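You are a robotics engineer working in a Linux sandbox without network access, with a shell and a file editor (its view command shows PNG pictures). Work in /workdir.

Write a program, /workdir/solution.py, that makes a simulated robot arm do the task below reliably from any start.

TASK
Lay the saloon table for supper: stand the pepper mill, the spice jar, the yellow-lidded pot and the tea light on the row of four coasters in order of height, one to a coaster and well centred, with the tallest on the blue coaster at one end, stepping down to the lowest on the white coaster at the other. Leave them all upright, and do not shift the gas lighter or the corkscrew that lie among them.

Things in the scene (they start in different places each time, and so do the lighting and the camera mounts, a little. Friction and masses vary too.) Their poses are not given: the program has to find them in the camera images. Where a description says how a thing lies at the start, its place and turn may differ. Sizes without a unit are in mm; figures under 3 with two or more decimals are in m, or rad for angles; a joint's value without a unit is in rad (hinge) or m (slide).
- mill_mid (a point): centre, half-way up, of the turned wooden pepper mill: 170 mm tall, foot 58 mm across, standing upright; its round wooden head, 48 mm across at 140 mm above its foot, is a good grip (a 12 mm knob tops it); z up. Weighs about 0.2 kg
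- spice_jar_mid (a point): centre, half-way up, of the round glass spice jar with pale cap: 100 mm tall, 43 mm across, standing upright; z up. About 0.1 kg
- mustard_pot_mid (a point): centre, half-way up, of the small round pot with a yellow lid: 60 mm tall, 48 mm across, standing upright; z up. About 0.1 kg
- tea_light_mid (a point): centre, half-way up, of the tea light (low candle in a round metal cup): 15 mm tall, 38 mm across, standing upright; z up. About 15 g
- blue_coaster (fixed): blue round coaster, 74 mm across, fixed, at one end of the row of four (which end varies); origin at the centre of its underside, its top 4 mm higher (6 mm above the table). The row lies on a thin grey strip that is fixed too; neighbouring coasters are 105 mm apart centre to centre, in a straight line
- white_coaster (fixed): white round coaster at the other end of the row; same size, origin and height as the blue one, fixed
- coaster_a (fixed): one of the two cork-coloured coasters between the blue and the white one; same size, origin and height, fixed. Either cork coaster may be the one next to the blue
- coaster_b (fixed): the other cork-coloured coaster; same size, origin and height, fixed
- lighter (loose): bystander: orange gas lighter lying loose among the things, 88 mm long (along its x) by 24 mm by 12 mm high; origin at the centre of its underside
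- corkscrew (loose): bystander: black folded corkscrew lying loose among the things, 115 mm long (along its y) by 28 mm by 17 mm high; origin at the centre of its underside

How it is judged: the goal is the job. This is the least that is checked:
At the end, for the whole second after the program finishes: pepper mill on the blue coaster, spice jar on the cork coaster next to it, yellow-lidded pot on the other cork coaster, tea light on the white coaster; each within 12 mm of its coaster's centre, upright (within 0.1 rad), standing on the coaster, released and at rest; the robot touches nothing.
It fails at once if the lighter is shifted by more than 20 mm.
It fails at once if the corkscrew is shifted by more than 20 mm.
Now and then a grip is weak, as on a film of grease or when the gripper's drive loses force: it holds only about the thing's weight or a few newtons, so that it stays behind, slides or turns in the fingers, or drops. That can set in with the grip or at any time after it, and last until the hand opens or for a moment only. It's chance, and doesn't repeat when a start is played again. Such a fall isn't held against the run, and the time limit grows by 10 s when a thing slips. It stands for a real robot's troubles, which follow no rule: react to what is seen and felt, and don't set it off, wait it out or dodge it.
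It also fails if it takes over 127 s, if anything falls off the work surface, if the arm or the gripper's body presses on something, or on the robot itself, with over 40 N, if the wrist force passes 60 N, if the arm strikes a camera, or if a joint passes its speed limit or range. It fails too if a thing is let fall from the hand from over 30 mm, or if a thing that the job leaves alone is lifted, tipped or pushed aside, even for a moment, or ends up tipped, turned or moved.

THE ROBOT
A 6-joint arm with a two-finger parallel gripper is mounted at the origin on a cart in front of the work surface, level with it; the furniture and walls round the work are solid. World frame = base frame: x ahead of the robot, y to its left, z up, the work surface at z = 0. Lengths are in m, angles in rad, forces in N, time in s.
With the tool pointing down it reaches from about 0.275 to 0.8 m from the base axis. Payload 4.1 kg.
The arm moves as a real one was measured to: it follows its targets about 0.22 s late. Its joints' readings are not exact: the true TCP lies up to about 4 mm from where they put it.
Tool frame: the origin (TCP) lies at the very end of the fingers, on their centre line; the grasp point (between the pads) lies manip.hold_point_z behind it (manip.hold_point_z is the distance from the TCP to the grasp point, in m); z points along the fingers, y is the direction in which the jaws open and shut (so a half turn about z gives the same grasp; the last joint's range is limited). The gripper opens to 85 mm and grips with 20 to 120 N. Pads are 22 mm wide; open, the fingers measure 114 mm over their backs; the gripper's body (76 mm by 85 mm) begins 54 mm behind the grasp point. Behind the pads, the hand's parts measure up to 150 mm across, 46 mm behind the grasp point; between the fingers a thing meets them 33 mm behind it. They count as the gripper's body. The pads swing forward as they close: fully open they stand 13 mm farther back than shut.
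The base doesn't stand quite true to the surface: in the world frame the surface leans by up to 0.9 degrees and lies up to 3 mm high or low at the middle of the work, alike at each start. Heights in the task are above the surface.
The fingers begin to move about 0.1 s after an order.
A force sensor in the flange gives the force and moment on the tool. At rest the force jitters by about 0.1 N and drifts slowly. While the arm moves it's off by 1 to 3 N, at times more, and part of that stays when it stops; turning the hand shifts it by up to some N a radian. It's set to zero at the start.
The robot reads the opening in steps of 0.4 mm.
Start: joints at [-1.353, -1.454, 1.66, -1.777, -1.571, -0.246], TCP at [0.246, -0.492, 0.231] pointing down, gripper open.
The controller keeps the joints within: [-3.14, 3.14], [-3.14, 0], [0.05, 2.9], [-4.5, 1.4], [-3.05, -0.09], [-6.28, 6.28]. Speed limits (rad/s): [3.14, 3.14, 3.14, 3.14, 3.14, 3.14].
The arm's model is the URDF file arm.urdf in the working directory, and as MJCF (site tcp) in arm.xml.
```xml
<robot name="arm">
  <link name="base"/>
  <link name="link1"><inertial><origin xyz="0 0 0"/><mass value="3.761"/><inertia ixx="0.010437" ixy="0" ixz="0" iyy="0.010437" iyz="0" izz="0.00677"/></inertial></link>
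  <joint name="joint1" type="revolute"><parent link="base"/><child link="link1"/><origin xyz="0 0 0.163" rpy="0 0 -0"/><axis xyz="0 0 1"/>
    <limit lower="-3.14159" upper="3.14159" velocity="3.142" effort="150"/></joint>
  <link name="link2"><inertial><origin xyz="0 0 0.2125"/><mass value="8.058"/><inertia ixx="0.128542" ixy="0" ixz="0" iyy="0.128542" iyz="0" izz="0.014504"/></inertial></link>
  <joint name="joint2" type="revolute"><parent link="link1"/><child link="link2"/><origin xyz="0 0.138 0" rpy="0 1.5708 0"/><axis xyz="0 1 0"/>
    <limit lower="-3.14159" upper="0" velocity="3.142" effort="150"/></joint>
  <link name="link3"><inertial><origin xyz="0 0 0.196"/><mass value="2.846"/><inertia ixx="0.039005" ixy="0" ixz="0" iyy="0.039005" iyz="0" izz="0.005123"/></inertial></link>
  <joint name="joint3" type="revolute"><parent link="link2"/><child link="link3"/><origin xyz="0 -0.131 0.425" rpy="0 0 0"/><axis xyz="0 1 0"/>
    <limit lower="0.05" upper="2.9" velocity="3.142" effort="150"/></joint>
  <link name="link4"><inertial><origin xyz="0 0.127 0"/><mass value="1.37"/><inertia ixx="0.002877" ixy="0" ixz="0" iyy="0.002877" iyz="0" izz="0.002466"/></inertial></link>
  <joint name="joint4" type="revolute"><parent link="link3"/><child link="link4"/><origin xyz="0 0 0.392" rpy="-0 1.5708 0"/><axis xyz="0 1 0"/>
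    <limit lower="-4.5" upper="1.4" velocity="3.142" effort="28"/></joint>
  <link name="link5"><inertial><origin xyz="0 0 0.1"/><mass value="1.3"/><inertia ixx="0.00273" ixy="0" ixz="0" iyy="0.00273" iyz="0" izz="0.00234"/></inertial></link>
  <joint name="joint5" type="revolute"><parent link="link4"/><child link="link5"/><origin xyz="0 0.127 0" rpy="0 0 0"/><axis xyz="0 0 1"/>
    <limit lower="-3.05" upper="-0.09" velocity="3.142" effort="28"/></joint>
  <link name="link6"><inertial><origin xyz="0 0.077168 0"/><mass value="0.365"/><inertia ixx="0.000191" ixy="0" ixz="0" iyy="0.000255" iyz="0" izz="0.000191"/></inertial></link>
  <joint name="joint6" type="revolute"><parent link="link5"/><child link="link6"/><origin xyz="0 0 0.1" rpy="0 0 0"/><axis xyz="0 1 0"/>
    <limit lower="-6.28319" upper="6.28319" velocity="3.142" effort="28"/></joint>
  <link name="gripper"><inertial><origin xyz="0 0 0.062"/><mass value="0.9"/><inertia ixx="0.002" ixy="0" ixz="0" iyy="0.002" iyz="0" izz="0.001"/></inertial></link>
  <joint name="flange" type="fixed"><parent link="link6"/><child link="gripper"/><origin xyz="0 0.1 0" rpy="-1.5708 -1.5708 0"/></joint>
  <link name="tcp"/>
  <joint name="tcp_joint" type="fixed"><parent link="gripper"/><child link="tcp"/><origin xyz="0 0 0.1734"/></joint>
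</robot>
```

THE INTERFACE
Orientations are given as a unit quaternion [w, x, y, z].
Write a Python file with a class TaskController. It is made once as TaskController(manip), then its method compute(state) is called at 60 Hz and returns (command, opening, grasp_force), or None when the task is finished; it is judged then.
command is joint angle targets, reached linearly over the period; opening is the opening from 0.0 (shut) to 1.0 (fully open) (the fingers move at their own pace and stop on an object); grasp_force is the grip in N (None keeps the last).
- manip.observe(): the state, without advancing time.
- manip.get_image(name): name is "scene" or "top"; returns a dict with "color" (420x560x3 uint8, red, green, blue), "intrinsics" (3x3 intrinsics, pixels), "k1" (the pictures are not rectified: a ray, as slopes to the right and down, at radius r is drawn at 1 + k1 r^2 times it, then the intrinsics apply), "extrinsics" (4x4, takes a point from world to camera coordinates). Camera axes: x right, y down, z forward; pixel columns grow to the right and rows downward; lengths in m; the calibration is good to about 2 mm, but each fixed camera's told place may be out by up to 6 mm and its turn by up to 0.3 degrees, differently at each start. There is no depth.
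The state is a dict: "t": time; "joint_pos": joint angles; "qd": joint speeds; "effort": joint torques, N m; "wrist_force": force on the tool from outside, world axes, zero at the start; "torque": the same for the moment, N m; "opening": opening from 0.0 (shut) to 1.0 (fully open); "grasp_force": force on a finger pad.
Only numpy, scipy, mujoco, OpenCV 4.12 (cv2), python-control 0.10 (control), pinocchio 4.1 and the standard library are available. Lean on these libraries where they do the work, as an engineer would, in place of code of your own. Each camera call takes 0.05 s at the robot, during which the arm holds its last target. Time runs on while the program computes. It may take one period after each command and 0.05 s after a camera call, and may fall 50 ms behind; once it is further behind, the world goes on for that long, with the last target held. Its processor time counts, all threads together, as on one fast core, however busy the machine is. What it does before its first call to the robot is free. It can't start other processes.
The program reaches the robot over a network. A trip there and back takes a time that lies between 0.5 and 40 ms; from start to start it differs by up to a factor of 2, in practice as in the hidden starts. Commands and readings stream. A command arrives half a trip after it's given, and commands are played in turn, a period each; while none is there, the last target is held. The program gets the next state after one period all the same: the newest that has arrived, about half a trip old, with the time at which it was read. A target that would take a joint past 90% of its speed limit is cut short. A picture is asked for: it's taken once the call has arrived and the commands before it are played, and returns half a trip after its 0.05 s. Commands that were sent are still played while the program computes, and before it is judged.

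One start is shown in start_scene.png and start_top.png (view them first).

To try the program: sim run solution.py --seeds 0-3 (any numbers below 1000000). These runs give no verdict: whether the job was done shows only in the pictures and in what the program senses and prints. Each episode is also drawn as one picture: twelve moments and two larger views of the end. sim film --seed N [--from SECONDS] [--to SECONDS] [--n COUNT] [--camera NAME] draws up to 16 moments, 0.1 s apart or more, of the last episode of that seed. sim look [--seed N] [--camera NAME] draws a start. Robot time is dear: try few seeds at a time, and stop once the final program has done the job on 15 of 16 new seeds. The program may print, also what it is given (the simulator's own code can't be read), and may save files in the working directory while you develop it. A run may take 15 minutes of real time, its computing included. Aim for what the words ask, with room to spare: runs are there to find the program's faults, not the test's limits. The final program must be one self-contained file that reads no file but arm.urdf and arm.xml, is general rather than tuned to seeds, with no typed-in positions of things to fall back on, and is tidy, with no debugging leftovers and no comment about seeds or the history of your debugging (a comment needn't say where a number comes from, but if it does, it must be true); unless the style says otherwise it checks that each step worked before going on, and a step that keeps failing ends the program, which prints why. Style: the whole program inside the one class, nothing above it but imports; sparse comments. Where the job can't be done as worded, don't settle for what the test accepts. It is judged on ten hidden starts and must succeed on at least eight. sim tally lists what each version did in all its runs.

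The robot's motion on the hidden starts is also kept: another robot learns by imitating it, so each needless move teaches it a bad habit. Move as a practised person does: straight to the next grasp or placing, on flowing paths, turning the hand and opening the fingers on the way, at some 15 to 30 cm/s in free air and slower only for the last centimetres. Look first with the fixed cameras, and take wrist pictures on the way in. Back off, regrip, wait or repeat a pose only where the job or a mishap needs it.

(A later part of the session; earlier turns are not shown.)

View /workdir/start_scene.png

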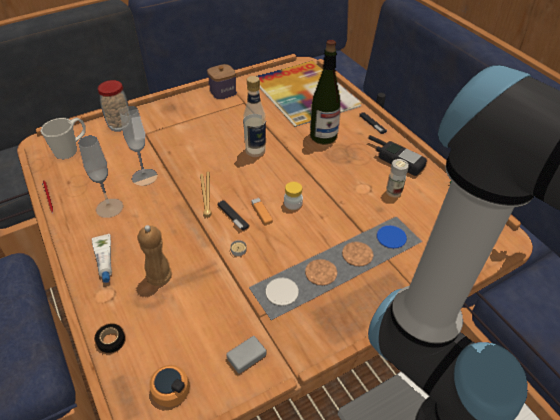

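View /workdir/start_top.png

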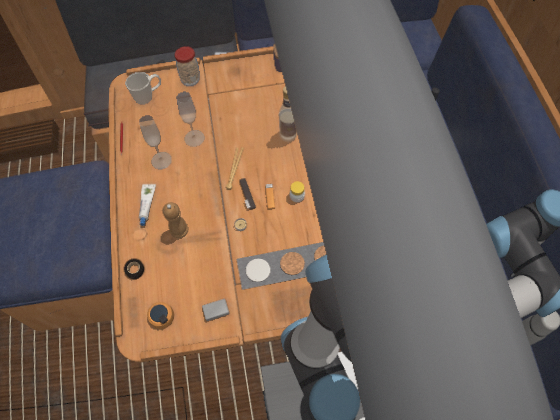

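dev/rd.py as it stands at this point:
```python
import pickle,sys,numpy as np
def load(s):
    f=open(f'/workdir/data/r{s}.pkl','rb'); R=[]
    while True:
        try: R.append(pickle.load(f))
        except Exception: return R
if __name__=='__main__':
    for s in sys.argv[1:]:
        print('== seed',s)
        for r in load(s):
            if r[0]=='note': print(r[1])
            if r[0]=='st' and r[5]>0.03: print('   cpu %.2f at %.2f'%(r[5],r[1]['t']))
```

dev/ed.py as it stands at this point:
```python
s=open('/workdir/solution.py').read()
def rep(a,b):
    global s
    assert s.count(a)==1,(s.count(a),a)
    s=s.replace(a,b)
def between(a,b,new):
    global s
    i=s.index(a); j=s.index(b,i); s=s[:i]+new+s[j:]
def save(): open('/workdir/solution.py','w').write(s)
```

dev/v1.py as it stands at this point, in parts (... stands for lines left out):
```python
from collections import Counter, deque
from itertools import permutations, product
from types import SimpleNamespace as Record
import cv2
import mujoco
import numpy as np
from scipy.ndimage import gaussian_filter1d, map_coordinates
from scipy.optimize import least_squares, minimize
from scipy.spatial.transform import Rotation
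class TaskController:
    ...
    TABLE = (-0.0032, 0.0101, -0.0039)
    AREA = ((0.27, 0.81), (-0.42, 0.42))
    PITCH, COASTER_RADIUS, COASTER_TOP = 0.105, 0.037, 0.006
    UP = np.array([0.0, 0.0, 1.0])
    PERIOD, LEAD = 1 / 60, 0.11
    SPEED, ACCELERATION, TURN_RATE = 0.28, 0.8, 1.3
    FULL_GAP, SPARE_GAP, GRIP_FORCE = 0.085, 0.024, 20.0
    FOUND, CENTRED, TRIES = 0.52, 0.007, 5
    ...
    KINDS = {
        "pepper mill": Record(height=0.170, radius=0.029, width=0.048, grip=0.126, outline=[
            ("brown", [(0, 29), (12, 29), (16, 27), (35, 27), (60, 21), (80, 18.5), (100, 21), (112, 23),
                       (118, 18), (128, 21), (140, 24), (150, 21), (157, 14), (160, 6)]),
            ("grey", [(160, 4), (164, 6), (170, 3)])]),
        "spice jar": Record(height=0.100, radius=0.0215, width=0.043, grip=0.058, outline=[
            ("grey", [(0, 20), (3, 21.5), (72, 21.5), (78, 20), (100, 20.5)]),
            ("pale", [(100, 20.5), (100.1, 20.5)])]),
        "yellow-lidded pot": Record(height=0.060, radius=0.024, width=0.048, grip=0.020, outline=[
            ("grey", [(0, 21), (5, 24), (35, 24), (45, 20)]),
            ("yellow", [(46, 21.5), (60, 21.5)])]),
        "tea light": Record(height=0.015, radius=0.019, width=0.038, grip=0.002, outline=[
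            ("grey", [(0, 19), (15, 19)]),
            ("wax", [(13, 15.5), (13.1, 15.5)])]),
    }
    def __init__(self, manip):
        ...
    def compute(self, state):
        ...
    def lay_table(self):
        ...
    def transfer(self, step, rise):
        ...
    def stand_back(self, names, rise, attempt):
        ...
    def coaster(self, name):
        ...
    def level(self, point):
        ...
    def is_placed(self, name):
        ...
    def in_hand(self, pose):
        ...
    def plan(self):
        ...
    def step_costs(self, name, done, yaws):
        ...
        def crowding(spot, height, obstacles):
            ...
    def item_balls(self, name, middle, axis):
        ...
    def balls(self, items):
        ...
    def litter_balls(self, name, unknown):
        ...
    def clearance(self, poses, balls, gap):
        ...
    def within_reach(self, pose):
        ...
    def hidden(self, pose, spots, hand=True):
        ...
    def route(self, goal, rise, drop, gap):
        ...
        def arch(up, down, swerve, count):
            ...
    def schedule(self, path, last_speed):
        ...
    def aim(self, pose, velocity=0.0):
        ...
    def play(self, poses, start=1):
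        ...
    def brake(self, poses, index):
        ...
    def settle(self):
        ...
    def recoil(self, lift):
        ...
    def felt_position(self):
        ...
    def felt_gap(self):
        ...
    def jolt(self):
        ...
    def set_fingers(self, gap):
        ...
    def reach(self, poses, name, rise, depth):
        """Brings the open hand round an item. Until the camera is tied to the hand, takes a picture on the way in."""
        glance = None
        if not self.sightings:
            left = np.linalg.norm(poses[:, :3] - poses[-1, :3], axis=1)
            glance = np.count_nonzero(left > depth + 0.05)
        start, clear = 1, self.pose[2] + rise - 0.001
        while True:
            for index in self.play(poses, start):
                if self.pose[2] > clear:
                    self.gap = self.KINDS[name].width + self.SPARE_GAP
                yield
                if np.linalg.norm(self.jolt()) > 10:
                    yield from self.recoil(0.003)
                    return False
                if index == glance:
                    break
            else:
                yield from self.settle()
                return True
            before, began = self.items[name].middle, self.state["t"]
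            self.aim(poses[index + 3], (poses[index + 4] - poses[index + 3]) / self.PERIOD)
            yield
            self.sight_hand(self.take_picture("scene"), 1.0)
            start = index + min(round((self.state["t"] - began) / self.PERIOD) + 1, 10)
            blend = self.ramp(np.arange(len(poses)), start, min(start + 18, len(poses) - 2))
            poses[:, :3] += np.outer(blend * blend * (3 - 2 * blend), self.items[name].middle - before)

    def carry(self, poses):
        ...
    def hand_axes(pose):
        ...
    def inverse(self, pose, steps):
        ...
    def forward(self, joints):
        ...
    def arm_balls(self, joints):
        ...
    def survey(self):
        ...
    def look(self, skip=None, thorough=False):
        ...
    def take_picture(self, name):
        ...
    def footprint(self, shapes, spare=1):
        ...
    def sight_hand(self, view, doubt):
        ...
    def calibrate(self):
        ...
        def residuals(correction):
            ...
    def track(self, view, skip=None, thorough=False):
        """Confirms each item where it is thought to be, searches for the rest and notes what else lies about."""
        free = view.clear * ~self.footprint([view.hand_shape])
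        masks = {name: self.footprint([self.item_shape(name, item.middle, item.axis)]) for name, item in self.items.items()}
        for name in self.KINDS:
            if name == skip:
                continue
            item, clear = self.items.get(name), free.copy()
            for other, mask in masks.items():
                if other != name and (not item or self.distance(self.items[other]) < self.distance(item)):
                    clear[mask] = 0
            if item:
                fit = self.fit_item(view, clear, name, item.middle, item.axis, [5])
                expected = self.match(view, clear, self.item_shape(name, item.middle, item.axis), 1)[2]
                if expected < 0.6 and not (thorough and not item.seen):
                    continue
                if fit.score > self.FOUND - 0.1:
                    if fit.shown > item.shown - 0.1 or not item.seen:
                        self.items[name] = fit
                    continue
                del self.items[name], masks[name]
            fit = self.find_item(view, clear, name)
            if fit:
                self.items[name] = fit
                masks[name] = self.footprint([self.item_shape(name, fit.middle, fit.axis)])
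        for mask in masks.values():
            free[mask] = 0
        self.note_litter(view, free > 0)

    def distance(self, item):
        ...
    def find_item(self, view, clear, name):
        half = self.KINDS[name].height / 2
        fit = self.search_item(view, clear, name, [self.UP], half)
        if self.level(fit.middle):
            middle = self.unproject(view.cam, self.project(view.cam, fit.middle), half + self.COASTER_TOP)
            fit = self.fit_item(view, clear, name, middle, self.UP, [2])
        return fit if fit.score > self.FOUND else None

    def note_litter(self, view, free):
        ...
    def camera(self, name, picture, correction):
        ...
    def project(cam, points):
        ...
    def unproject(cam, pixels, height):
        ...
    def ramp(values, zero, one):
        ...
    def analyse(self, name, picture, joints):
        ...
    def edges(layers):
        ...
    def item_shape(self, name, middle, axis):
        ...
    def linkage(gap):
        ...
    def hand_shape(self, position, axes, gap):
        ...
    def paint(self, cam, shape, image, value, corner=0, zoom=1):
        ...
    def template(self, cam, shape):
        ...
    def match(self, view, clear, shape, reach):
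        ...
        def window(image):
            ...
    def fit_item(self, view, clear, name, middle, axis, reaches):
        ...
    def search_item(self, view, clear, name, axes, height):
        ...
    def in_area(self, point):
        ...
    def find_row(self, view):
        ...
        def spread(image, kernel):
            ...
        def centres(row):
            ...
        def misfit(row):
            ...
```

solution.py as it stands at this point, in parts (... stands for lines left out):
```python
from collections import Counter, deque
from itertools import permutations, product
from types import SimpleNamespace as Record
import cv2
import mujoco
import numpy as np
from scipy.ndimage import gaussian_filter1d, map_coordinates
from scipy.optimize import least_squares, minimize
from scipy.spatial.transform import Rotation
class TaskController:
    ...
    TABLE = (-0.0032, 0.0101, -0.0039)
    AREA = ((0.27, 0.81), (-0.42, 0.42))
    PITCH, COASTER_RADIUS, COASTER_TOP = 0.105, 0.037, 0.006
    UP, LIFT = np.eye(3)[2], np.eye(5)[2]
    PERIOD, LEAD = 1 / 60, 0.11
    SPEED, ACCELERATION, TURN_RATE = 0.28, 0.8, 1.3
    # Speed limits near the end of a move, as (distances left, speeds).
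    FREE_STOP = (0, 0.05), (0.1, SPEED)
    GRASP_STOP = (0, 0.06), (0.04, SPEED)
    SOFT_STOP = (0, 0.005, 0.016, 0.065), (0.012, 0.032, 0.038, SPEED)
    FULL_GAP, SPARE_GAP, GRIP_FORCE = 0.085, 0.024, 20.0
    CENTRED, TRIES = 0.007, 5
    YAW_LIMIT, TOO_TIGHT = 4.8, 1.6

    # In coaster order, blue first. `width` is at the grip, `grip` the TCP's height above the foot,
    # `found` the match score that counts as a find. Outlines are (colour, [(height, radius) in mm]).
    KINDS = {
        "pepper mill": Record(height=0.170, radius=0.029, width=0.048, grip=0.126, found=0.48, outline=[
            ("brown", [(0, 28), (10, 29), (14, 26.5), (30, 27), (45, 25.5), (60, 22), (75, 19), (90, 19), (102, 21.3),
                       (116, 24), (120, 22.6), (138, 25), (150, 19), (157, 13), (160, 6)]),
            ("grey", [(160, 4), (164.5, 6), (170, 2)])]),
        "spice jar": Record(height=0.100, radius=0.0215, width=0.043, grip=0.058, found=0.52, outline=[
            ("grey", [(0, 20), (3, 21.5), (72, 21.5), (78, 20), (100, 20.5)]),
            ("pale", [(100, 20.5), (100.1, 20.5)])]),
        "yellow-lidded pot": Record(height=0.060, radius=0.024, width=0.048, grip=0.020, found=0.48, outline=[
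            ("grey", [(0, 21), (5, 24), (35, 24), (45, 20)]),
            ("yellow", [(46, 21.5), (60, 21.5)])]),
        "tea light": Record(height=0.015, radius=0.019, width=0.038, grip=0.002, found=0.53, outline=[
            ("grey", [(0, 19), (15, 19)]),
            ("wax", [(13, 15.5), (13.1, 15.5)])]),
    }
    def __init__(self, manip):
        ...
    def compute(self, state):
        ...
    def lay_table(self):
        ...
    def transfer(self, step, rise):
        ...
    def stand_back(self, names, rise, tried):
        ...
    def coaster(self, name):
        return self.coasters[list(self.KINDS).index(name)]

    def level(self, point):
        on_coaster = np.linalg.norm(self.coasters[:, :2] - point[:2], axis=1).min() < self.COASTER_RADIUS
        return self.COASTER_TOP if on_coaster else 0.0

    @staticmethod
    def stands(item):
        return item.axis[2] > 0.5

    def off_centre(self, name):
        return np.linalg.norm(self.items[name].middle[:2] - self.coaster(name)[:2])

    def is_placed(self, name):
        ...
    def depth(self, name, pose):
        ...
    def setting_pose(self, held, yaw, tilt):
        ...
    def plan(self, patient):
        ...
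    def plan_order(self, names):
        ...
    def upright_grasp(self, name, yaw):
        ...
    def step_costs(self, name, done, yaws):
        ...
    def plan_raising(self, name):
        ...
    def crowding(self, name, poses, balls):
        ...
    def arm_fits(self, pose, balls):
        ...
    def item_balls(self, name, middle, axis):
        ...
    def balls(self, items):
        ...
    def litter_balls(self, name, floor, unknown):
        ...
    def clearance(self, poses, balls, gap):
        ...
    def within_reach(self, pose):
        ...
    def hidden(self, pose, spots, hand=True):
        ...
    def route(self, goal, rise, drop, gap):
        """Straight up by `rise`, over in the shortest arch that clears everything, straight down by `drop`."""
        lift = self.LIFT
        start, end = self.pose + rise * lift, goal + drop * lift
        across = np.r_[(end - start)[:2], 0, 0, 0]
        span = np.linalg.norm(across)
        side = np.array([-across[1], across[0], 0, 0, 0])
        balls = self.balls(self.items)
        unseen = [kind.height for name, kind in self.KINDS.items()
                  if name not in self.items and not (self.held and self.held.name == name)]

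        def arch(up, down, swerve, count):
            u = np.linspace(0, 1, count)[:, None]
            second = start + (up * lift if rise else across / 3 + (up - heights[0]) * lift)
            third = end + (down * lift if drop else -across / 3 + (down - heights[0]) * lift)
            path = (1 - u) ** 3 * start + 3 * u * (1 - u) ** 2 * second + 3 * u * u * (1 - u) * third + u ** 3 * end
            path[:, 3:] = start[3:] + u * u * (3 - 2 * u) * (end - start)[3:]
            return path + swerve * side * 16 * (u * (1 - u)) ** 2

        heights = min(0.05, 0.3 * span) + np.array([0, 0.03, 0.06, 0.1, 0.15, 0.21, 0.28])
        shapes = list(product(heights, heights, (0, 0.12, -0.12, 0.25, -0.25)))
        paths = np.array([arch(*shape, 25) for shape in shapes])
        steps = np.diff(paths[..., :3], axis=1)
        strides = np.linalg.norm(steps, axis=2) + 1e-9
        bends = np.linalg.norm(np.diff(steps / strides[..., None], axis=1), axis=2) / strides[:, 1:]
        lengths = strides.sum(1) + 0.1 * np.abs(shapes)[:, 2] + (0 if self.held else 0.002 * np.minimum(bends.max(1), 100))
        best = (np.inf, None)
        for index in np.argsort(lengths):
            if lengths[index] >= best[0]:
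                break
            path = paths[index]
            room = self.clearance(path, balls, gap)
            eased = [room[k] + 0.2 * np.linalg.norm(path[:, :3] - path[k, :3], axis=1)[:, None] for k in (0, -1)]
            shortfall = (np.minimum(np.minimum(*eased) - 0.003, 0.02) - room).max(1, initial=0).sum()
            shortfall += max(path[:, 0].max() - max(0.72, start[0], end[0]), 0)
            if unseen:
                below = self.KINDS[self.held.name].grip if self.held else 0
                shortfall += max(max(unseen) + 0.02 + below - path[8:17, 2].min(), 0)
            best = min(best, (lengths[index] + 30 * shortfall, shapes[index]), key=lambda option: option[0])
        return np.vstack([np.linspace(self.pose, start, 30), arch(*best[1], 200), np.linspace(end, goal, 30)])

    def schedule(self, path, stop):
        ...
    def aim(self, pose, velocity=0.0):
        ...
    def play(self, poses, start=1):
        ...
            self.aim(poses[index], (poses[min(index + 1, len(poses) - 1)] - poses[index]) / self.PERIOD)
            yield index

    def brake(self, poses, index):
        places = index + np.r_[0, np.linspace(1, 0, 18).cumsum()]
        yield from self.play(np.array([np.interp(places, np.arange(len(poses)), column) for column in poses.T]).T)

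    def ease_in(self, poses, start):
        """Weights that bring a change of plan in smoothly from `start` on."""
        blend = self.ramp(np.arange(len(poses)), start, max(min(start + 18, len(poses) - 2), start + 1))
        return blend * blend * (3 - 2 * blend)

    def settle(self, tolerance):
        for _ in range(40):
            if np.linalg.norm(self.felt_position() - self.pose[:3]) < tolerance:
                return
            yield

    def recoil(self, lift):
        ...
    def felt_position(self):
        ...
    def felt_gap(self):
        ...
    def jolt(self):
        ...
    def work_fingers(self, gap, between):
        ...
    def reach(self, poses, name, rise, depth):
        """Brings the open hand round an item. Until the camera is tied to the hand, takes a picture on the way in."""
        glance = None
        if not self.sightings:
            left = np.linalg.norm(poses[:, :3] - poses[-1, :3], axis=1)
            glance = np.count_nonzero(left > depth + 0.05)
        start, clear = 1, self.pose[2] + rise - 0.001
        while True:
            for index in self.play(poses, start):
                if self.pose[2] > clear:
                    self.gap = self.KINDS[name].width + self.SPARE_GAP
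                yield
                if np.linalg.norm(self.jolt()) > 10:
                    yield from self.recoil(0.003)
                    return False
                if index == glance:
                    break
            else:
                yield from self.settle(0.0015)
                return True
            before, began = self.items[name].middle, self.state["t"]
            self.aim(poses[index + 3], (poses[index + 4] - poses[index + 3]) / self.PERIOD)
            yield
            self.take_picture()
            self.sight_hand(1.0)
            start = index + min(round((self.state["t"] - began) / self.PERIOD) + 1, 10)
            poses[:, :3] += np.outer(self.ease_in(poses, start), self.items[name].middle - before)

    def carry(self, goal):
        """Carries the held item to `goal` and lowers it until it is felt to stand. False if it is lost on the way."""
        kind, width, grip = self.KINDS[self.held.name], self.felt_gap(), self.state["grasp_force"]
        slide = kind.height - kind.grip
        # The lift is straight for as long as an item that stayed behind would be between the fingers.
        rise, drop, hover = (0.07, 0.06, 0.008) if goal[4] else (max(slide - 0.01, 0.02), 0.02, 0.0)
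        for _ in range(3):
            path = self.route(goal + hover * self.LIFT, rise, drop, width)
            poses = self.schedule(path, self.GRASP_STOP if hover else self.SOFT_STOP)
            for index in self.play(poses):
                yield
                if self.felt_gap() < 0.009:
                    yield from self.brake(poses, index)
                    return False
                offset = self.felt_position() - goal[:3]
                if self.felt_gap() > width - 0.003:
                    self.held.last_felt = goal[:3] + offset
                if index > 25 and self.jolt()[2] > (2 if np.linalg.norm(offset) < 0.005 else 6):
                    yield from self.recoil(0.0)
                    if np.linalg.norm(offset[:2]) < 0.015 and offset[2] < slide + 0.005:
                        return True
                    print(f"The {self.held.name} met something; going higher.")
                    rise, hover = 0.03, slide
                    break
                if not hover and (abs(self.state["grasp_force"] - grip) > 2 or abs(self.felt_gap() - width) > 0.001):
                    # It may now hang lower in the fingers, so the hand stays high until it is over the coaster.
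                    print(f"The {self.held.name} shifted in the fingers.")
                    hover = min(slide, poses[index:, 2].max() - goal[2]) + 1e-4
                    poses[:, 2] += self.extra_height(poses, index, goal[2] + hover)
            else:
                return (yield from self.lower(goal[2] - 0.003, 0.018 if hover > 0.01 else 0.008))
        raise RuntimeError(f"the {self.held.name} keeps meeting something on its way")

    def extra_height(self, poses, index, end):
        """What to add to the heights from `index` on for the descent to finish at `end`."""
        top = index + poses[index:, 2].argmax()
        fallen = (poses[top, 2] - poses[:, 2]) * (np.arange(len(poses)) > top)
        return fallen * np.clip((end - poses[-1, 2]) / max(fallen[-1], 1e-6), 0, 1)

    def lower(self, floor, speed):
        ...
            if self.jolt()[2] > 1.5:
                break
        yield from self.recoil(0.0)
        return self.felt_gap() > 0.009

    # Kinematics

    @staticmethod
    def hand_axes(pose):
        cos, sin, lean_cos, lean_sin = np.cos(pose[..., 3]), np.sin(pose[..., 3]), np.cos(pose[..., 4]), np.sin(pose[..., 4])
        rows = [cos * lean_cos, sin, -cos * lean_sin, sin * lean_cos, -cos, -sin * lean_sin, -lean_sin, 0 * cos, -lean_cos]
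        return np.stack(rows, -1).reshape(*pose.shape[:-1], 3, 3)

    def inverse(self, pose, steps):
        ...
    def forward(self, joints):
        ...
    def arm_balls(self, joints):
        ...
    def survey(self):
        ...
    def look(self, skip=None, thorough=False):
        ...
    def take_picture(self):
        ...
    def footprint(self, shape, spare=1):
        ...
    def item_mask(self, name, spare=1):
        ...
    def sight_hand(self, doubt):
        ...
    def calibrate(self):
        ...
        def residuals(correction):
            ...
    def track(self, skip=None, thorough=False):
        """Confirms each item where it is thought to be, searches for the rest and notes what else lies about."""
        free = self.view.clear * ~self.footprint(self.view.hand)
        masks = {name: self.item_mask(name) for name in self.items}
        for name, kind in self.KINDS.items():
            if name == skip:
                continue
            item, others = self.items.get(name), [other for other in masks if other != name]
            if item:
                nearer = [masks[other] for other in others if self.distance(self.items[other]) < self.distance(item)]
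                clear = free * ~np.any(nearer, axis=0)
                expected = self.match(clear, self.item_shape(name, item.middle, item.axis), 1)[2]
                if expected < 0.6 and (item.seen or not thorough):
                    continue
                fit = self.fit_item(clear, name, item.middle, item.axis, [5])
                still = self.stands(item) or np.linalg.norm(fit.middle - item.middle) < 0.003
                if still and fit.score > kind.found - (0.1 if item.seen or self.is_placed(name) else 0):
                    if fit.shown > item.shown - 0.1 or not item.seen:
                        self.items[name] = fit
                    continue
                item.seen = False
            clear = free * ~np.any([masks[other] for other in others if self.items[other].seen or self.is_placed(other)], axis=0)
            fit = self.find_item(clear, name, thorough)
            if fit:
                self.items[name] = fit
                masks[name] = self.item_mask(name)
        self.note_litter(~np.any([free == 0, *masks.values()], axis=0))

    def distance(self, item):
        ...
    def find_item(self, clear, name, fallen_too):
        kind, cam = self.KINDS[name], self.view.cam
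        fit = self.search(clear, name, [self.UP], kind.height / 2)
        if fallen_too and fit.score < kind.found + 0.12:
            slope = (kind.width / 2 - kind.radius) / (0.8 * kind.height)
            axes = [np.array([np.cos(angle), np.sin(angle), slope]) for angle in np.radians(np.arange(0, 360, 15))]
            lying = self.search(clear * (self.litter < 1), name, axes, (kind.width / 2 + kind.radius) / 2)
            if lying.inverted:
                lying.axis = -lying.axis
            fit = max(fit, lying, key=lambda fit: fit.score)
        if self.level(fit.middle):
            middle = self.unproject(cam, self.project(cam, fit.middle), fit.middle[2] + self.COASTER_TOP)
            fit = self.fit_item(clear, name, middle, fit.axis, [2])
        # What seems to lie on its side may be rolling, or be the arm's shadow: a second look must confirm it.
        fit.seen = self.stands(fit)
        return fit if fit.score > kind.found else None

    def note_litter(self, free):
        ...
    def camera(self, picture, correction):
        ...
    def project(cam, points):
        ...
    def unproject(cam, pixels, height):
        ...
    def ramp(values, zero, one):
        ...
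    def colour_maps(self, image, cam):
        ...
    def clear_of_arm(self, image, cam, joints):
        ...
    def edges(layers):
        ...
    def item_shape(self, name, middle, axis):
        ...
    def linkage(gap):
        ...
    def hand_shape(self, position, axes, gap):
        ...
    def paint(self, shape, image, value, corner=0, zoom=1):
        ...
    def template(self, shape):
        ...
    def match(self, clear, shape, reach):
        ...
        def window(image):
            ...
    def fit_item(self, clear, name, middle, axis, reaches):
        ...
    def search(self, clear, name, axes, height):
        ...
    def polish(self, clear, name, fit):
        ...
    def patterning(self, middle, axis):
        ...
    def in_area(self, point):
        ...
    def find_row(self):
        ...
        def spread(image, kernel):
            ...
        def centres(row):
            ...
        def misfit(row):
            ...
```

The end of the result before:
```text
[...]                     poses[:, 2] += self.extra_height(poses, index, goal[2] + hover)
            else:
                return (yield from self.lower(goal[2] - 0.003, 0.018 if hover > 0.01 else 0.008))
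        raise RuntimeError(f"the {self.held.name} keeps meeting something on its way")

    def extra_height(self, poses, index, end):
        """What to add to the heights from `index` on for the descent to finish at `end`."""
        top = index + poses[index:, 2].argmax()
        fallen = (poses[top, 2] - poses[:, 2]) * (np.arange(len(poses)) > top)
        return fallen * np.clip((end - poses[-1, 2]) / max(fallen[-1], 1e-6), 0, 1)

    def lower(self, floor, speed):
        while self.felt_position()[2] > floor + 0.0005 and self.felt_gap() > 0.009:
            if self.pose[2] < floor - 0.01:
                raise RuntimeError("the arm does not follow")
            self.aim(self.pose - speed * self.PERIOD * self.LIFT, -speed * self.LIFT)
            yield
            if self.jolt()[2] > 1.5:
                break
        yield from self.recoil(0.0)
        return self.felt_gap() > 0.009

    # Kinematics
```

```bash
cd /workdir; cat >> dev/t9.py <<'E'
for o in O:
    if o[4]>=.6 and (o[6] and o[7]>.003 or o[3]<.55): print(o[0],o[1],np.round(o[2:],3))
    if o[5]>.48: print('   false',o[0],o[1],np.round(o[2:],3))
E
python3 dev/t9.py | tail -n +17; python3 dev/rd.py 7 8 | grep "fingers [67]"
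```

```text
yellow-lidded pot 0 [6.092 0.84  0.783 0.422 1.    0.004]
   false spice jar 1 [12.45   0.     0.     0.483  0.     0.018]
spice jar 3 [16.108  0.473  0.602  0.345  0.     0.002]
spice jar 3 [19.092  0.508  0.838  0.362  1.     0.012]
tea light 4 [22.458  0.087  0.982  0.783  0.     0.014]
   false tea light 4 [22.458  0.087  0.982  0.783  0.     0.014]
tea light 4 [28.35   0.548  0.718  0.422  1.     0.002]
tea light 7 [5.983 0.459 0.999 0.405 1.    0.   ]
spice jar 7 [22.992  0.505  0.659  0.354  1.     0.003]
   false spice jar 8 [14.6    0.     0.     0.497  0.     0.017]
tea light 8 [17.3    0.521  0.999  0.466  1.     0.002]
spice jar 8 [22.933  0.453  0.719  0.407  1.     0.009]
   false yellow-lidded pot 9 [12.017  0.806  0.841  0.495  1.     0.001]
   false spice jar 9 [14.942  0.838  0.853  0.483  0.     0.   ]
   false yellow-lidded pot 9 [22.575  0.814  1.     0.518  1.     0.   ]
5.92 fingers 62.0 -> 61.3 force 0.0 at [440.3 -97.6   8.3]
12.10 fingers 72.0 -> 71.7 force 0.0 at [466.3 213.5 132.2]
17.53 fingers 72.0 -> 71.3 force 0.0 at [449.4   4.4  26.3]
22.93 fingers 67.0 -> 66.3 force 0.0 at [457.7 109.2  64.3]
6.55 fingers 72.0 -> 71.7 force 0.0 at [431.7 225.8 132.6]
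11.93 fingers 72.0 -> 71.3 force 0.0 at [449.8  16.9  26.3]
17.23 fingers 62.0 -> 61.3 force 0.0 at [458.9 -87.5   8. ]
22.88 fingers 67.0 -> 66.3 force 0.0 at [440.2 121.6  64. ]
```

```bash
cd /workdir; python3 - <<'E'
import sys,re; sys.path.insert(0,'dev')
import ed
from ed import *
ed.s=re.sub(r" found=0\.\d+,","",ed.s)
rep("""`grip` the TCP's height above the foot,
    # `found` the match score that counts as a find. Outlines""","""`grip` is the TCP's height above the foot.
    # Outlines""")
rep("    CENTRED, TRIES = 0.007, 5\n","    CENTRED, TRIES = 0.007, 5\n    # Match scores that count as a find, and as a confirmation where an item is expected.\n    FOUND, CONFIRMED = 0.55, 0.42\n")
rep("for name, kind in self.KINDS.items():\n            if name == skip","for name in self.KINDS:\n            if name == skip")
rep("if expected < 0.6 and (item.seen or not thorough):","if expected < 0.85 and (item.seen or not thorough):")
rep("still and fit.score > kind.found - (0.1 if item.seen or self.is_placed(name) else 0)","still and fit.score > (self.CONFIRMED if item.seen or self.is_placed(name) else self.FOUND)")
rep("if fit.shown > item.shown - 0.1 or not item.seen:","if thorough or not item.seen or fit.score > item.score - 0.1:")
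rep("fit.score < kind.found + 0.12","fit.score < self.FOUND + 0.1")
rep("fit.score > kind.found else","fit.score > self.FOUND else")
between("    def ease_in(","    def settle(","")
rep("""            poses[:, :3] += np.outer(self.ease_in(poses, start), self.items[name].middle - before)
""","""            blend = self.ramp(np.arange(len(poses)), start, min(start + 18, len(poses) - 2))
            poses[:, :3] += np.outer(blend * blend * (3 - 2 * blend), self.items[name].middle - before)
""")
rep("""        lift = self.LIFT
        start, end = self.pose + rise * lift, goal + drop * lift
""","""        start, end = self.pose + rise * self.LIFT, goal + drop * self.LIFT
""")
rep("""            second = start + (up * lift if rise else across / 3 + (up - heights[0]) * lift)
            third = end + (down * lift if drop else -across / 3 + (down - heights[0]) * lift)
""","""            second = start + (up * self.LIFT if rise else across / 3 + (up - heights[0]) * self.LIFT)
            third = end + (down * self.LIFT if drop else -across / 3 + (down - heights[0]) * self.LIFT)
""")
rep("""        for _ in range(3):
            path""","""        for _ in range(self.TRIES):
            path""")
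rep("    def extra_height(self, poses, index, end):","    @staticmethod\n    def extra_height(poses, index, end):")
save()
E
sed -n '/    # Kinematics/,$p' solution.py; awk 'length>120{print FILENAME": "FNR": "length}' solution.py
```

```text
    # Kinematics

    @staticmethod
    def hand_axes(pose):
        cos, sin, lean_cos, lean_sin = np.cos(pose[..., 3]), np.sin(pose[..., 3]), np.cos(pose[..., 4]), np.sin(pose[..., 4])
        rows = [cos * lean_cos, sin, -cos * lean_sin, sin * lean_cos, -cos, -sin * lean_sin, -lean_sin, 0 * cos, -lean_cos]
        return np.stack(rows, -1).reshape(*pose.shape[:-1], 3, 3)

    def inverse(self, pose, steps):
        joints, wanted, jacobian = self.command.copy(), self.hand_axes(pose), np.zeros((6, 6))
        for _ in range(steps):
            position, axes = self.forward(joints)
            mujoco.mj_comPos(self.model, self.data)
            mujoco.mj_jacSite(self.model, self.data, jacobian[:3], jacobian[3:], 0)
            error = np.array([pose[:3] - position, cv2.Rodrigues(wanted @ axes.T)[0].ravel()]) @ self.table_axes.T
            change = np.linalg.solve(jacobian, error.ravel())
            joints += change / max(1, 2 * np.abs(change).max())
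        return joints

    def forward(self, joints):
        self.data.qpos[:] = joints
        mujoco.mj_kinematics(self.model, self.data)
        position = (self.data.site_xpos[0] - self.table_origin) @ self.table_axes
        return position, self.table_axes.T @ self.data.site_xmat[0].reshape(3, 3)

    def arm_balls(self, joints):
        """Centres and radii of balls that cover the arm, without the gripper."""
        self.forward(joints)
        links = [(1, (0, 0, -0.15), (0, 0, 0.02), 0.075), (2, (0, -0.1, 0), (0, 0.02, 0), 0.08),
                 (2, (0, 0, 0), (0, 0, 0.425), 0.057), (3, (0, 0, 0), (0, 0.15, 0), 0.075),
                 (3, (0, 0, 0), (0, 0, 0.392), 0.045), (4, (0, -0.02, 0), (0, 0.127, 0), 0.052),
                 (5, (0, 0, -0.02), (0, 0, 0.1), 0.052), (6, (0, -0.02, 0), (0, 0.08, 0), 0.048)]
        centres = [self.data.xpos[body] + np.linspace(a, b, 12) @ self.data.xmat[body].reshape(3, 3).T
                   for body, a, b, _ in links]
        return (np.vstack(centres) - self.table_origin) @ self.table_axes, np.repeat([k[3] for k in links], 12)

    # Keeping track of the table

    def survey(self):
        self.take_picture()
        self.coasters, quality = self.find_row()
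        if quality < 0.3:
            raise RuntimeError("cannot find the row of coasters")
        self.litter = np.full(self.view.clear.shape, -1, np.int8)
        self.calibrate()
        self.track()

    def look(self, skip=None, thorough=False):
        self.take_picture()
        self.sight_hand(0.5)
        self.track(skip, thorough)

    def take_picture(self):
        gap = self.felt_gap()
        picture = self.manip.get_image("scene")
        self.state = self.manip.observe()
        joints = self.state["joint_pos"] - 0.05 * self.state["qd"]
        position, axes = self.forward(joints)
        cam = self.camera(picture, self.correction)
        self.view = Record(picture=picture, cam=cam, maps=self.colour_maps(picture["color"], cam),
                           clear=self.clear_of_arm(picture["color"], cam, joints),
                           palm=position - 0.05 * axes[:, 2], hand=self.hand_shape(position, axes, gap))

    def footprint(self, shape, spare=1):
        """Mask of the pixels that a shape covers, with some to spare."""
        mask = np.zeros_like(self.view.clear)
        self.paint(shape, mask, lambda _: 1)
        return cv2.dilate(mask, np.ones((2 * spare + 1,) * 2, np.uint8)) > 0

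    def item_mask(self, name, spare=1):
        return self.footprint(self.item_shape(name, self.items[name].middle, self.items[name].axis), spare)

    def sight_hand(self, doubt):
        """Compares where the camera sees the hand with where the joints put it; `doubt` is in pixels."""
        view = self.view
        clear = view.clear * ~np.any([self.item_mask(name) for name in self.items], axis=0)
        score, shift, shown = self.match(clear, view.hand, 4 if self.sightings else 10)
        if score > 0.44 and shown > 0.35:
            self.sightings.append((view.palm, self.project(view.cam, view.palm) + shift, doubt))
            self.calibrate()

    def calibrate(self):
        """Corrects the scene camera's pose by the sightings of the hand and the known length of the row."""
        view, old = self.view, self.view.cam
        ends, level = self.project(old, self.coasters[[0, -1]]), self.coasters[0, 2]

        def residuals(correction):
            cam = self.camera(view.picture, correction)
            length = np.linalg.norm(np.diff(self.unproject(cam, ends, level), axis=0))
            misses = [(self.project(cam, point) - pixel) / doubt for point, pixel, doubt in self.sightings]
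            return np.concatenate([correction / np.repeat([0.004, 0.003], 3), [(length - 3 * self.PITCH) / 0.0007], *misses])

        self.correction = least_squares(residuals, self.correction, method="lm", ftol=1e-3).x
        view.cam = self.camera(view.picture, self.correction)
        self.coasters = self.unproject(view.cam, self.project(old, self.coasters), level)
        for item in self.items.values():
            if item.seen:
                item.middle = self.unproject(view.cam, self.project(old, item.middle), item.middle[2])

    def track(self, skip=None, thorough=False):
        """Confirms each item where it is thought to be, searches for the rest and notes what else lies about."""
        free = self.view.clear * ~self.footprint(self.view.hand)
        masks = {name: self.item_mask(name) for name in self.items}
        for name in self.KINDS:
            if name == skip:
                continue
            item, others = self.items.get(name), [other for other in masks if other != name]
            if item:
                nearer = [masks[other] for other in others if self.distance(self.items[other]) < self.distance(item)]
                clear = free * ~np.any(nearer, axis=0)
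                expected = self.match(clear, self.item_shape(name, item.middle, item.axis), 1)[2]
                if expected < 0.85 and (item.seen or not thorough):
                    continue
                fit = self.fit_item(clear, name, item.middle, item.axis, [5])
                still = self.stands(item) or np.linalg.norm(fit.middle - item.middle) < 0.003
                if still and fit.score > (self.CONFIRMED if item.seen or self.is_placed(name) else self.FOUND):
                    if thorough or not item.seen or fit.score > item.score - 0.1:
                        self.items[name] = fit
                    continue
                item.seen = False
            clear = free * ~np.any([masks[other] for other in others if self.items[other].seen or self.is_placed(other)], axis=0)
            fit = self.find_item(clear, name, thorough)
            if fit:
                self.items[name] = fit
                masks[name] = self.item_mask(name)
        self.note_litter(~np.any([free == 0, *masks.values()], axis=0))

    def distance(self, item):
        return np.linalg.norm(item.middle[:2] - self.view.cam.place[:2])

    def find_item(self, clear, name, fallen_too):
        kind, cam = self.KINDS[name], self.view.cam
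        fit = self.search(clear, name, [self.UP], kind.height / 2)
        if fallen_too and fit.score < self.FOUND + 0.1:
            slope = (kind.width / 2 - kind.radius) / (0.8 * kind.height)
            axes = [np.array([np.cos(angle), np.sin(angle), slope]) for angle in np.radians(np.arange(0, 360, 15))]
            lying = self.search(clear * (self.litter < 1), name, axes, (kind.width / 2 + kind.radius) / 2)
            if lying.inverted:
                lying.axis = -lying.axis
            fit = max(fit, lying, key=lambda fit: fit.score)
        if self.level(fit.middle):
            middle = self.unproject(cam, self.project(cam, fit.middle), fit.middle[2] + self.COASTER_TOP)
            fit = self.fit_item(clear, name, middle, fit.axis, [2])
        # What seems to lie on its side may be rolling, or be the arm's shadow: a second look must confirm it.
        fit.seen = self.stands(fit)
        return fit if fit.score > self.FOUND else None

    def note_litter(self, free):
        marks = (cv2.blur(self.view.maps["odd"], (3, 3)) > 0.5).astype(np.uint8)
        along = (self.coasters[-1] - self.coasters[0]) / 3 / self.PITCH
        strip = [self.coasters[end] + 0.056 * (out * along + side * np.cross(self.UP, along))
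                 for end, out in ((0, -1), (-1, 1)) for side in (-1, 1)]
        self.paint([("grey", np.array(strip))], marks, lambda _: 0)
        marks = cv2.morphologyEx(marks, cv2.MORPH_OPEN, np.ones((3, 3), np.uint8))
        fresh = free & (self.litter < 0)
        self.litter[fresh] = marks[fresh]

    # The camera

    def camera(self, picture, correction):
        told = np.linalg.inv(picture["extrinsics"])
        axes = Rotation.from_rotvec(correction[3:]).as_matrix() @ self.table_axes.T @ told[:3, :3]
        place = (told[:3, 3] - self.table_origin) @ self.table_axes + correction[:3]
        lens = picture["intrinsics"]
        return Record(axes=axes, place=place, focal=np.diag(lens)[:2], centre=lens[:2, 2], k1=picture["k1"])

    @staticmethod
    def project(cam, points):
        rays = (np.asarray(points) - cam.place) @ cam.axes
        slopes = rays[..., :2] / rays[..., 2:]
        return slopes * (1 + cam.k1 * (slopes ** 2).sum(-1, keepdims=True)) * cam.focal + cam.centre

    @staticmethod
    def unproject(cam, pixels, height):
        slopes = drawn = (np.asarray(pixels) - cam.centre) / cam.focal
        for _ in range(8):
            slopes = drawn / (1 + cam.k1 * (slopes ** 2).sum(-1, keepdims=True))
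        rays = slopes @ cam.axes[:, :2].T + cam.axes[:, 2]
        return cam.place + rays * (height - cam.place[2]) / rays[..., 2:]

    @staticmethod
    def ramp(values, zero, one):
        return np.clip((values - zero) / (one - zero), 0, 1)

    def colour_maps(self, image, cam):
        """Colour classes and edge directions. Colours are ratios to the wood's, so light and shade drop out."""
        red, green, blue = cv2.split(cv2.log(image.astype(np.float32) + 6))
        layers = green - red, blue - red, red
        if self.wood is None:
            spots = np.array(list(product(*(np.linspace(*span, 40) for span in self.AREA), [0.0])))
            samples = np.array([map_coordinates(layer, self.project(cam, spots).T[::-1], order=0) for layer in layers])
            self.wood = np.median(samples[:, samples[1] < np.percentile(samples[1], 70)], axis=1).tolist()
        u, v, light = (layer - wood for layer, wood in zip(layers, self.wood))
        ramp = self.ramp
        cool, yellow = ramp(v, 0.25, 0.65), ramp(u - 0.42 * v, 0.1, 0.24) * ramp(v, 0.5, 0.2)
        maps = {"blue": ramp(v, 1.3, 1.7), "yellow": yellow, "cork": 1 - cool}
        maps["grey"] = cool * (1 - maps["blue"])
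        maps["pale"] = maps["grey"] * ramp(light, -0.8, -0.4)
        maps["white"] = maps["grey"] * ramp(light, -0.45, -0.15)
        maps["brown"] = (1 - cool) * (1 - yellow) * ramp(light, -0.02, -0.15)
        maps["wax"] = ramp(v, 0.1, 0.25) * ramp(v, 0.8, 0.6) * ramp(light, -0.9, -0.5)
        maps["odd"] = np.maximum(ramp(v, 0.1, 0.35), ramp(u - 0.6 * v, 0.02, 0.08))
        maps["black"] = np.maximum(maps["grey"], ramp(light, -0.9, -1.3))
        maps["cos"], maps["sin"], strength = self.edges([2 * u, v, light])
        for key in ("cos", "sin"):
            maps[key] /= strength + 0.003
        return maps

    def clear_of_arm(self, image, cam, joints):
        clear = np.ones(image.shape[:2], np.uint8)
        centres, radii = self.arm_balls(joints)
        sizes = radii * cam.focal[0] / ((centres - cam.place) @ cam.axes[:, 2])
        for pixel, size in zip(self.project(cam, centres).round().astype(int).tolist(), sizes):
            cv2.circle(clear, pixel, int(size) + 1, 0, -1)
        return clear

    @staticmethod
    def edges(layers):
        """Gradient energy, split by the cosine and sine of twice the edge's angle, and its total."""
        xx = yy = xy = 0
        for layer in layers:
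            dx, dy = (cv2.Sobel(layer, cv2.CV_32F, i, 1 - i, scale=0.125) for i in (1, 0))
            xx, yy, xy = xx + dx * dx, yy + dy * dy, xy + dx * dy
        return xx - yy, 2 * xy, xx + yy

    # Shapes, as lists of (colour, corner points of a convex piece)

    def item_shape(self, name, middle, axis):
        kind = self.KINDS[name]
        side = np.cross(axis, np.eye(3)[np.argmin(np.abs(axis))])
        side /= np.linalg.norm(side)
        angles = np.linspace(0, 2 * np.pi, 20, endpoint=False)[:, None]
        ring = np.cos(angles) * side + np.sin(angles) * np.cross(axis, side)
        foot = middle - axis * kind.height / 2
        return [(colour, np.vstack([foot + (z * axis + r * ring) / 1000 for z, r in pair]))
                for colour, profile in kind.outline for pair in zip(profile, profile[1:])]

    @staticmethod
    def linkage(gap):
        """Joints of a finger as (distance from the centre line, distance behind the TCP)."""
        swing = np.arcsin(0.0376 / 0.0571) - np.arcsin((gap / 2 - 0.0049) / 0.0571)
        turn = np.array([[np.cos(swing), np.sin(swing)], [-np.sin(swing), np.cos(swing)]])
        inner, outer = np.array([0.0127, 0.1012]), np.array([0.0306, 0.1077])
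        return Record(inner=inner, outer=outer, wrist=inner + turn @ [0.0376, -0.043],
                      knuckle=outer + turn @ [0.0315, 0.0038], heel=outer + turn @ [0.0371, -0.0434])

    def hand_shape(self, position, axes, gap):
        link = self.linkage(gap)
        angles = np.linspace(0, 2 * np.pi, 16, endpoint=False)
        ring = np.c_[np.cos(angles), np.sin(angles)]
        tip = link.wrist[1] - 0.0445
        pad = np.array([(0, 0), (0.007, 0), (0.011, 0.012), (0.011, 0.04), (0, 0.04)]) + [gap / 2, tip]
        bars = ((link.inner, link.wrist, 0.0045, 0.015), (link.wrist, link.heel, 0.006, 0.0065),
                (link.heel, link.knuckle, 0.006, 0.0115), (link.knuckle, link.outer, 0.006, 0.002),
                ((0.006, 0.08), link.outer, 0.006, 0.012))
        plates = [(pad, 0.01)] + [(np.vstack([a + r * ring, b + r * ring]), half) for a, b, r, half in bars]
        pieces = [np.vstack([np.c_[np.full(len(flat), x), flat * [side, -1]] for x in (-half, half)])
                  for flat, half in plates for side in (-1, 1)]
        body = ((0.105, 0.02), (0.128, 0.0355), (0.165, 0.0355))
        pieces.append(np.vstack([np.c_[r * ring, np.full(16, -z)] for z, r in body]))
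        return [("black", position + piece @ axes.T) for piece in pieces]

    def paint(self, shape, image, value, corner=0, zoom=1):
        cam = self.view.cam
        for colour, points in sorted(shape, key=lambda piece: -np.linalg.norm(piece[1].mean(0) - cam.place)):
            pixels = (self.project(cam, points) - corner + 0.5) * zoom - 0.5
            cv2.fillConvexPoly(image, cv2.convexHull((pixels * 16).round().astype(np.int32)), value(colour), shift=4)

    def template(self, shape):
        """What each of the view's maps should look like where the shape stands."""
        pixels = self.project(self.view.cam, np.vstack([points for _, points in shape]))
        corner = np.floor(pixels.min(0)).astype(int) - 4
        width, height = np.ceil(pixels.max(0)).astype(int) + 5 - corner
        colours = sorted({colour for colour, _ in shape})
        labels = np.zeros((4 * height, 4 * width), np.uint8)
        self.paint(shape, labels, lambda colour: colours.index(colour) + 1, corner, 4)
        covers = [cv2.resize((labels == i + 1).astype(np.float32), (width, height), interpolation=cv2.INTER_AREA)
                  for i in range(len(colours))]
        whole = sum(covers)
        halo = cv2.dilate(whole, cv2.getStructuringElement(cv2.MORPH_ELLIPSE, (7, 7))) - whole
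        shares = np.cbrt([cover.sum() for cover in covers])
        layers = {colour: 0.5 * share / shares.sum() * (cover / (cover.sum() + 1e-6) - 0.5 * halo / halo.sum())
                  for colour, cover, share in zip(colours, covers, shares)}
        cos, sin, strength = self.edges(covers + [whole])
        layers["cos"], layers["sin"] = 0.5 * cos / strength.sum(), 0.5 * sin / strength.sum()
        return corner, layers, 0.5 * strength / strength.sum() + 0.5 * whole / whole.sum()

    def match(self, clear, shape, reach):
        """Slides the shape's picture up to `reach` pixels; returns the best score, shift and share in view."""
        corner, layers, weight = self.template(shape)
        size = np.array(weight.shape[::-1]) + 2 * reach
        centre = corner - reach + (size - 1) / 2

        def window(image):
            return cv2.getRectSubPix(image, size.tolist(), centre.tolist(), patchType=cv2.CV_32F)

        usable = window(clear)
        shown = cv2.matchTemplate(usable, weight, cv2.TM_CCORR)
        scores = sum(cv2.matchTemplate(window(self.view.maps[key]) * usable, layer, cv2.TM_CCORR) for key, layer in layers.items())
        scores /= 0.7 * shown + 0.3
        _, score, _, (x, y) = cv2.minMaxLoc(scores[1:-1, 1:-1])
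        around = np.array([scores[y + 1, x:x + 3], scores[y:y + 3, x + 1]])
        fine = (around[:, 2] - around[:, 0]) / np.maximum(2 * (2 * score - around[:, 0] - around[:, 2]), 1e-6)
        return score, np.array([x, y]) + 1 - reach + np.clip(fine, -1, 1), shown[y + 1, x + 1]

    def fit_item(self, clear, name, middle, axis, reaches):
        cam = self.view.cam
        for reach in reaches:
            score, shift, shown = self.match(clear, self.item_shape(name, middle, axis), reach)
            middle = self.unproject(cam, self.project(cam, middle) + shift, middle[2])
        inverted = name == "spice jar" and self.patterning(middle, axis) > 1.3 * self.patterning(middle, -axis)
        return Record(middle=middle, axis=axis, score=score, shown=shown, seen=True, inverted=inverted)

    def search(self, clear, name, axes, height):
        """Best fit of an item anywhere in the work area, starting from the given attitudes."""
        (x0, x1), (y0, y1) = self.AREA
        starts = product(np.linspace(x0 + 0.06, x1 - 0.06, 4), np.linspace(y0 + 0.06, y1 - 0.06, 7), axes)
        fits = [self.fit_item(clear, name, np.array([x, y, height]), axis, [38]) for x, y, axis in starts]
        fits = sorted(fits, key=lambda fit: -fit.score * self.in_area(fit.middle))[:max(4, len(axes) // 2)]
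        return max((self.polish(clear, name, fit) for fit in fits), key=lambda fit: fit.score * self.in_area(fit.middle))

    def polish(self, clear, name, fit):
        if self.stands(fit):
            return self.fit_item(clear, name, fit.middle, fit.axis, [4, 2])
        for angles, reach in (((-10, 0, 10, 170, 180, 190), 16), ((-5, 0, 5), 4), ((-2.5, 0, 2.5), 3), ((-1, 0, 1), 3)):
            axes = Rotation.from_euler("z", np.array(angles)[:, None], degrees=True).apply(fit.axis)
            fit = max((self.fit_item(clear, name, fit.middle, axis, [reach]) for axis in axes), key=lambda fit: fit.score)
        return fit

    def patterning(self, middle, axis):
        """How much the colour changes along the jar's side near one end: little on the cap, much at the label."""
        kind, cam = self.KINDS["spice jar"], self.view.cam
        side = np.cross(axis, cam.place - middle)
        side /= np.linalg.norm(side)
        angles = np.linspace(-0.7, 0.7, 7)[:, None]
        around = kind.radius * (np.sin(angles) * side + np.cos(angles) * np.cross(side, axis))
        points = middle + around[:, None] + np.outer(np.linspace(0.034, 0.046, 7), axis)
        colours = cv2.remap(self.view.picture["color"], self.project(cam, points).astype(np.float32), None, cv2.INTER_LINEAR)
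        return np.log(colours + 6.0).std(1).mean()

    def in_area(self, point):
        return all(low < value < high for value, (low, high) in zip(point, self.AREA))

    def find_row(self):
        """Centres of the four coasters, blue first, and how well they fit."""
        view, step, level = self.view, 0.004, 0.004
        grid = np.stack(np.meshgrid(*(np.arange(*span, step) for span in self.AREA), [level], indexing="ij"), -1)[:, :, 0]
        pixels = self.project(view.cam, grid).astype(np.float32)
        colours = ("blue", "cork", "cork", "white")
        maps = {key: view.maps[key] * view.clear for key in set(colours) | {"grey"}}
        radius = np.hypot(*np.mgrid[-12:13, -12:13]) * step
        disc, rim = radius < self.COASTER_RADIUS - step / 2, abs(radius - self.COASTER_RADIUS - 1.5 * step) < step

        def spread(image, kernel):
            return cv2.filter2D(cv2.remap(image, pixels, None, cv2.INTER_LINEAR), -1, kernel / kernel.sum())

        felt = spread(maps["grey"] - maps["white"] * view.clear / 2, rim)
        votes = {key: spread(maps[key], disc) * felt for key in set(colours)}
        places = (np.arange(4) - 1.5) * self.PITCH
        best = (-np.inf,)
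        for angle in np.radians(np.arange(0, 360, 3)):
            total = 0
            for key, place in zip(colours, places / step):
                slide = np.array([[1, 0, -place * np.sin(angle)], [0, 1, -place * np.cos(angle)]])
                total = total + cv2.warpAffine(votes[key], slide, grid.shape[1::-1], flags=cv2.INTER_NEAREST)
            _, score, _, (j, i) = cv2.minMaxLoc(total)
            best = max(best, (score, *grid[i, j, :2], angle))
        turns = np.linspace(0, 2 * np.pi, 48, endpoint=False)
        ring = np.c_[np.cos(turns), np.sin(turns), 0 * turns] * self.COASTER_RADIUS

        def centres(row):
            x, y, angle, scale = row
            return [x, y, level] + np.outer(places * scale, [np.cos(angle), np.sin(angle), 0])

        def misfit(row):
            rims = self.project(view.cam, centres(row)[:, None, None] + [0.95 * ring, 1.05 * ring])
            values = [map_coordinates(view.maps[key], rim[..., ::-1].T, order=1) for key, rim in zip(colours, rims)]
            return -np.mean([value[:, 0] - value[:, 1] for value in values])

        start = np.array([*best[1:], 1.0])
        fit = minimize(misfit, start, method="Nelder-Mead", options=dict(
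            initial_simplex=np.vstack([start, start + np.diag([0.002, 0.002, 0.015, 0.01])]), xatol=2e-4, fatol=1e-3))
        return centres(fit.x), -fit.fun
solution.py: 143: 122
solution.py: 222: 123
solution.py: 237: 121
solution.py: 268: 125
solution.py: 280: 124
solution.py: 319: 124
solution.py: 320: 125
solution.py: 369: 123
solution.py: 391: 122
solution.py: 540: 125
solution.py: 541: 123
solution.py: 626: 125
solution.py: 656: 129
solution.py: 834: 131
solution.py: 855: 121
solution.py: 862: 122
solution.py: 873: 125
solution.py: 882: 122
```

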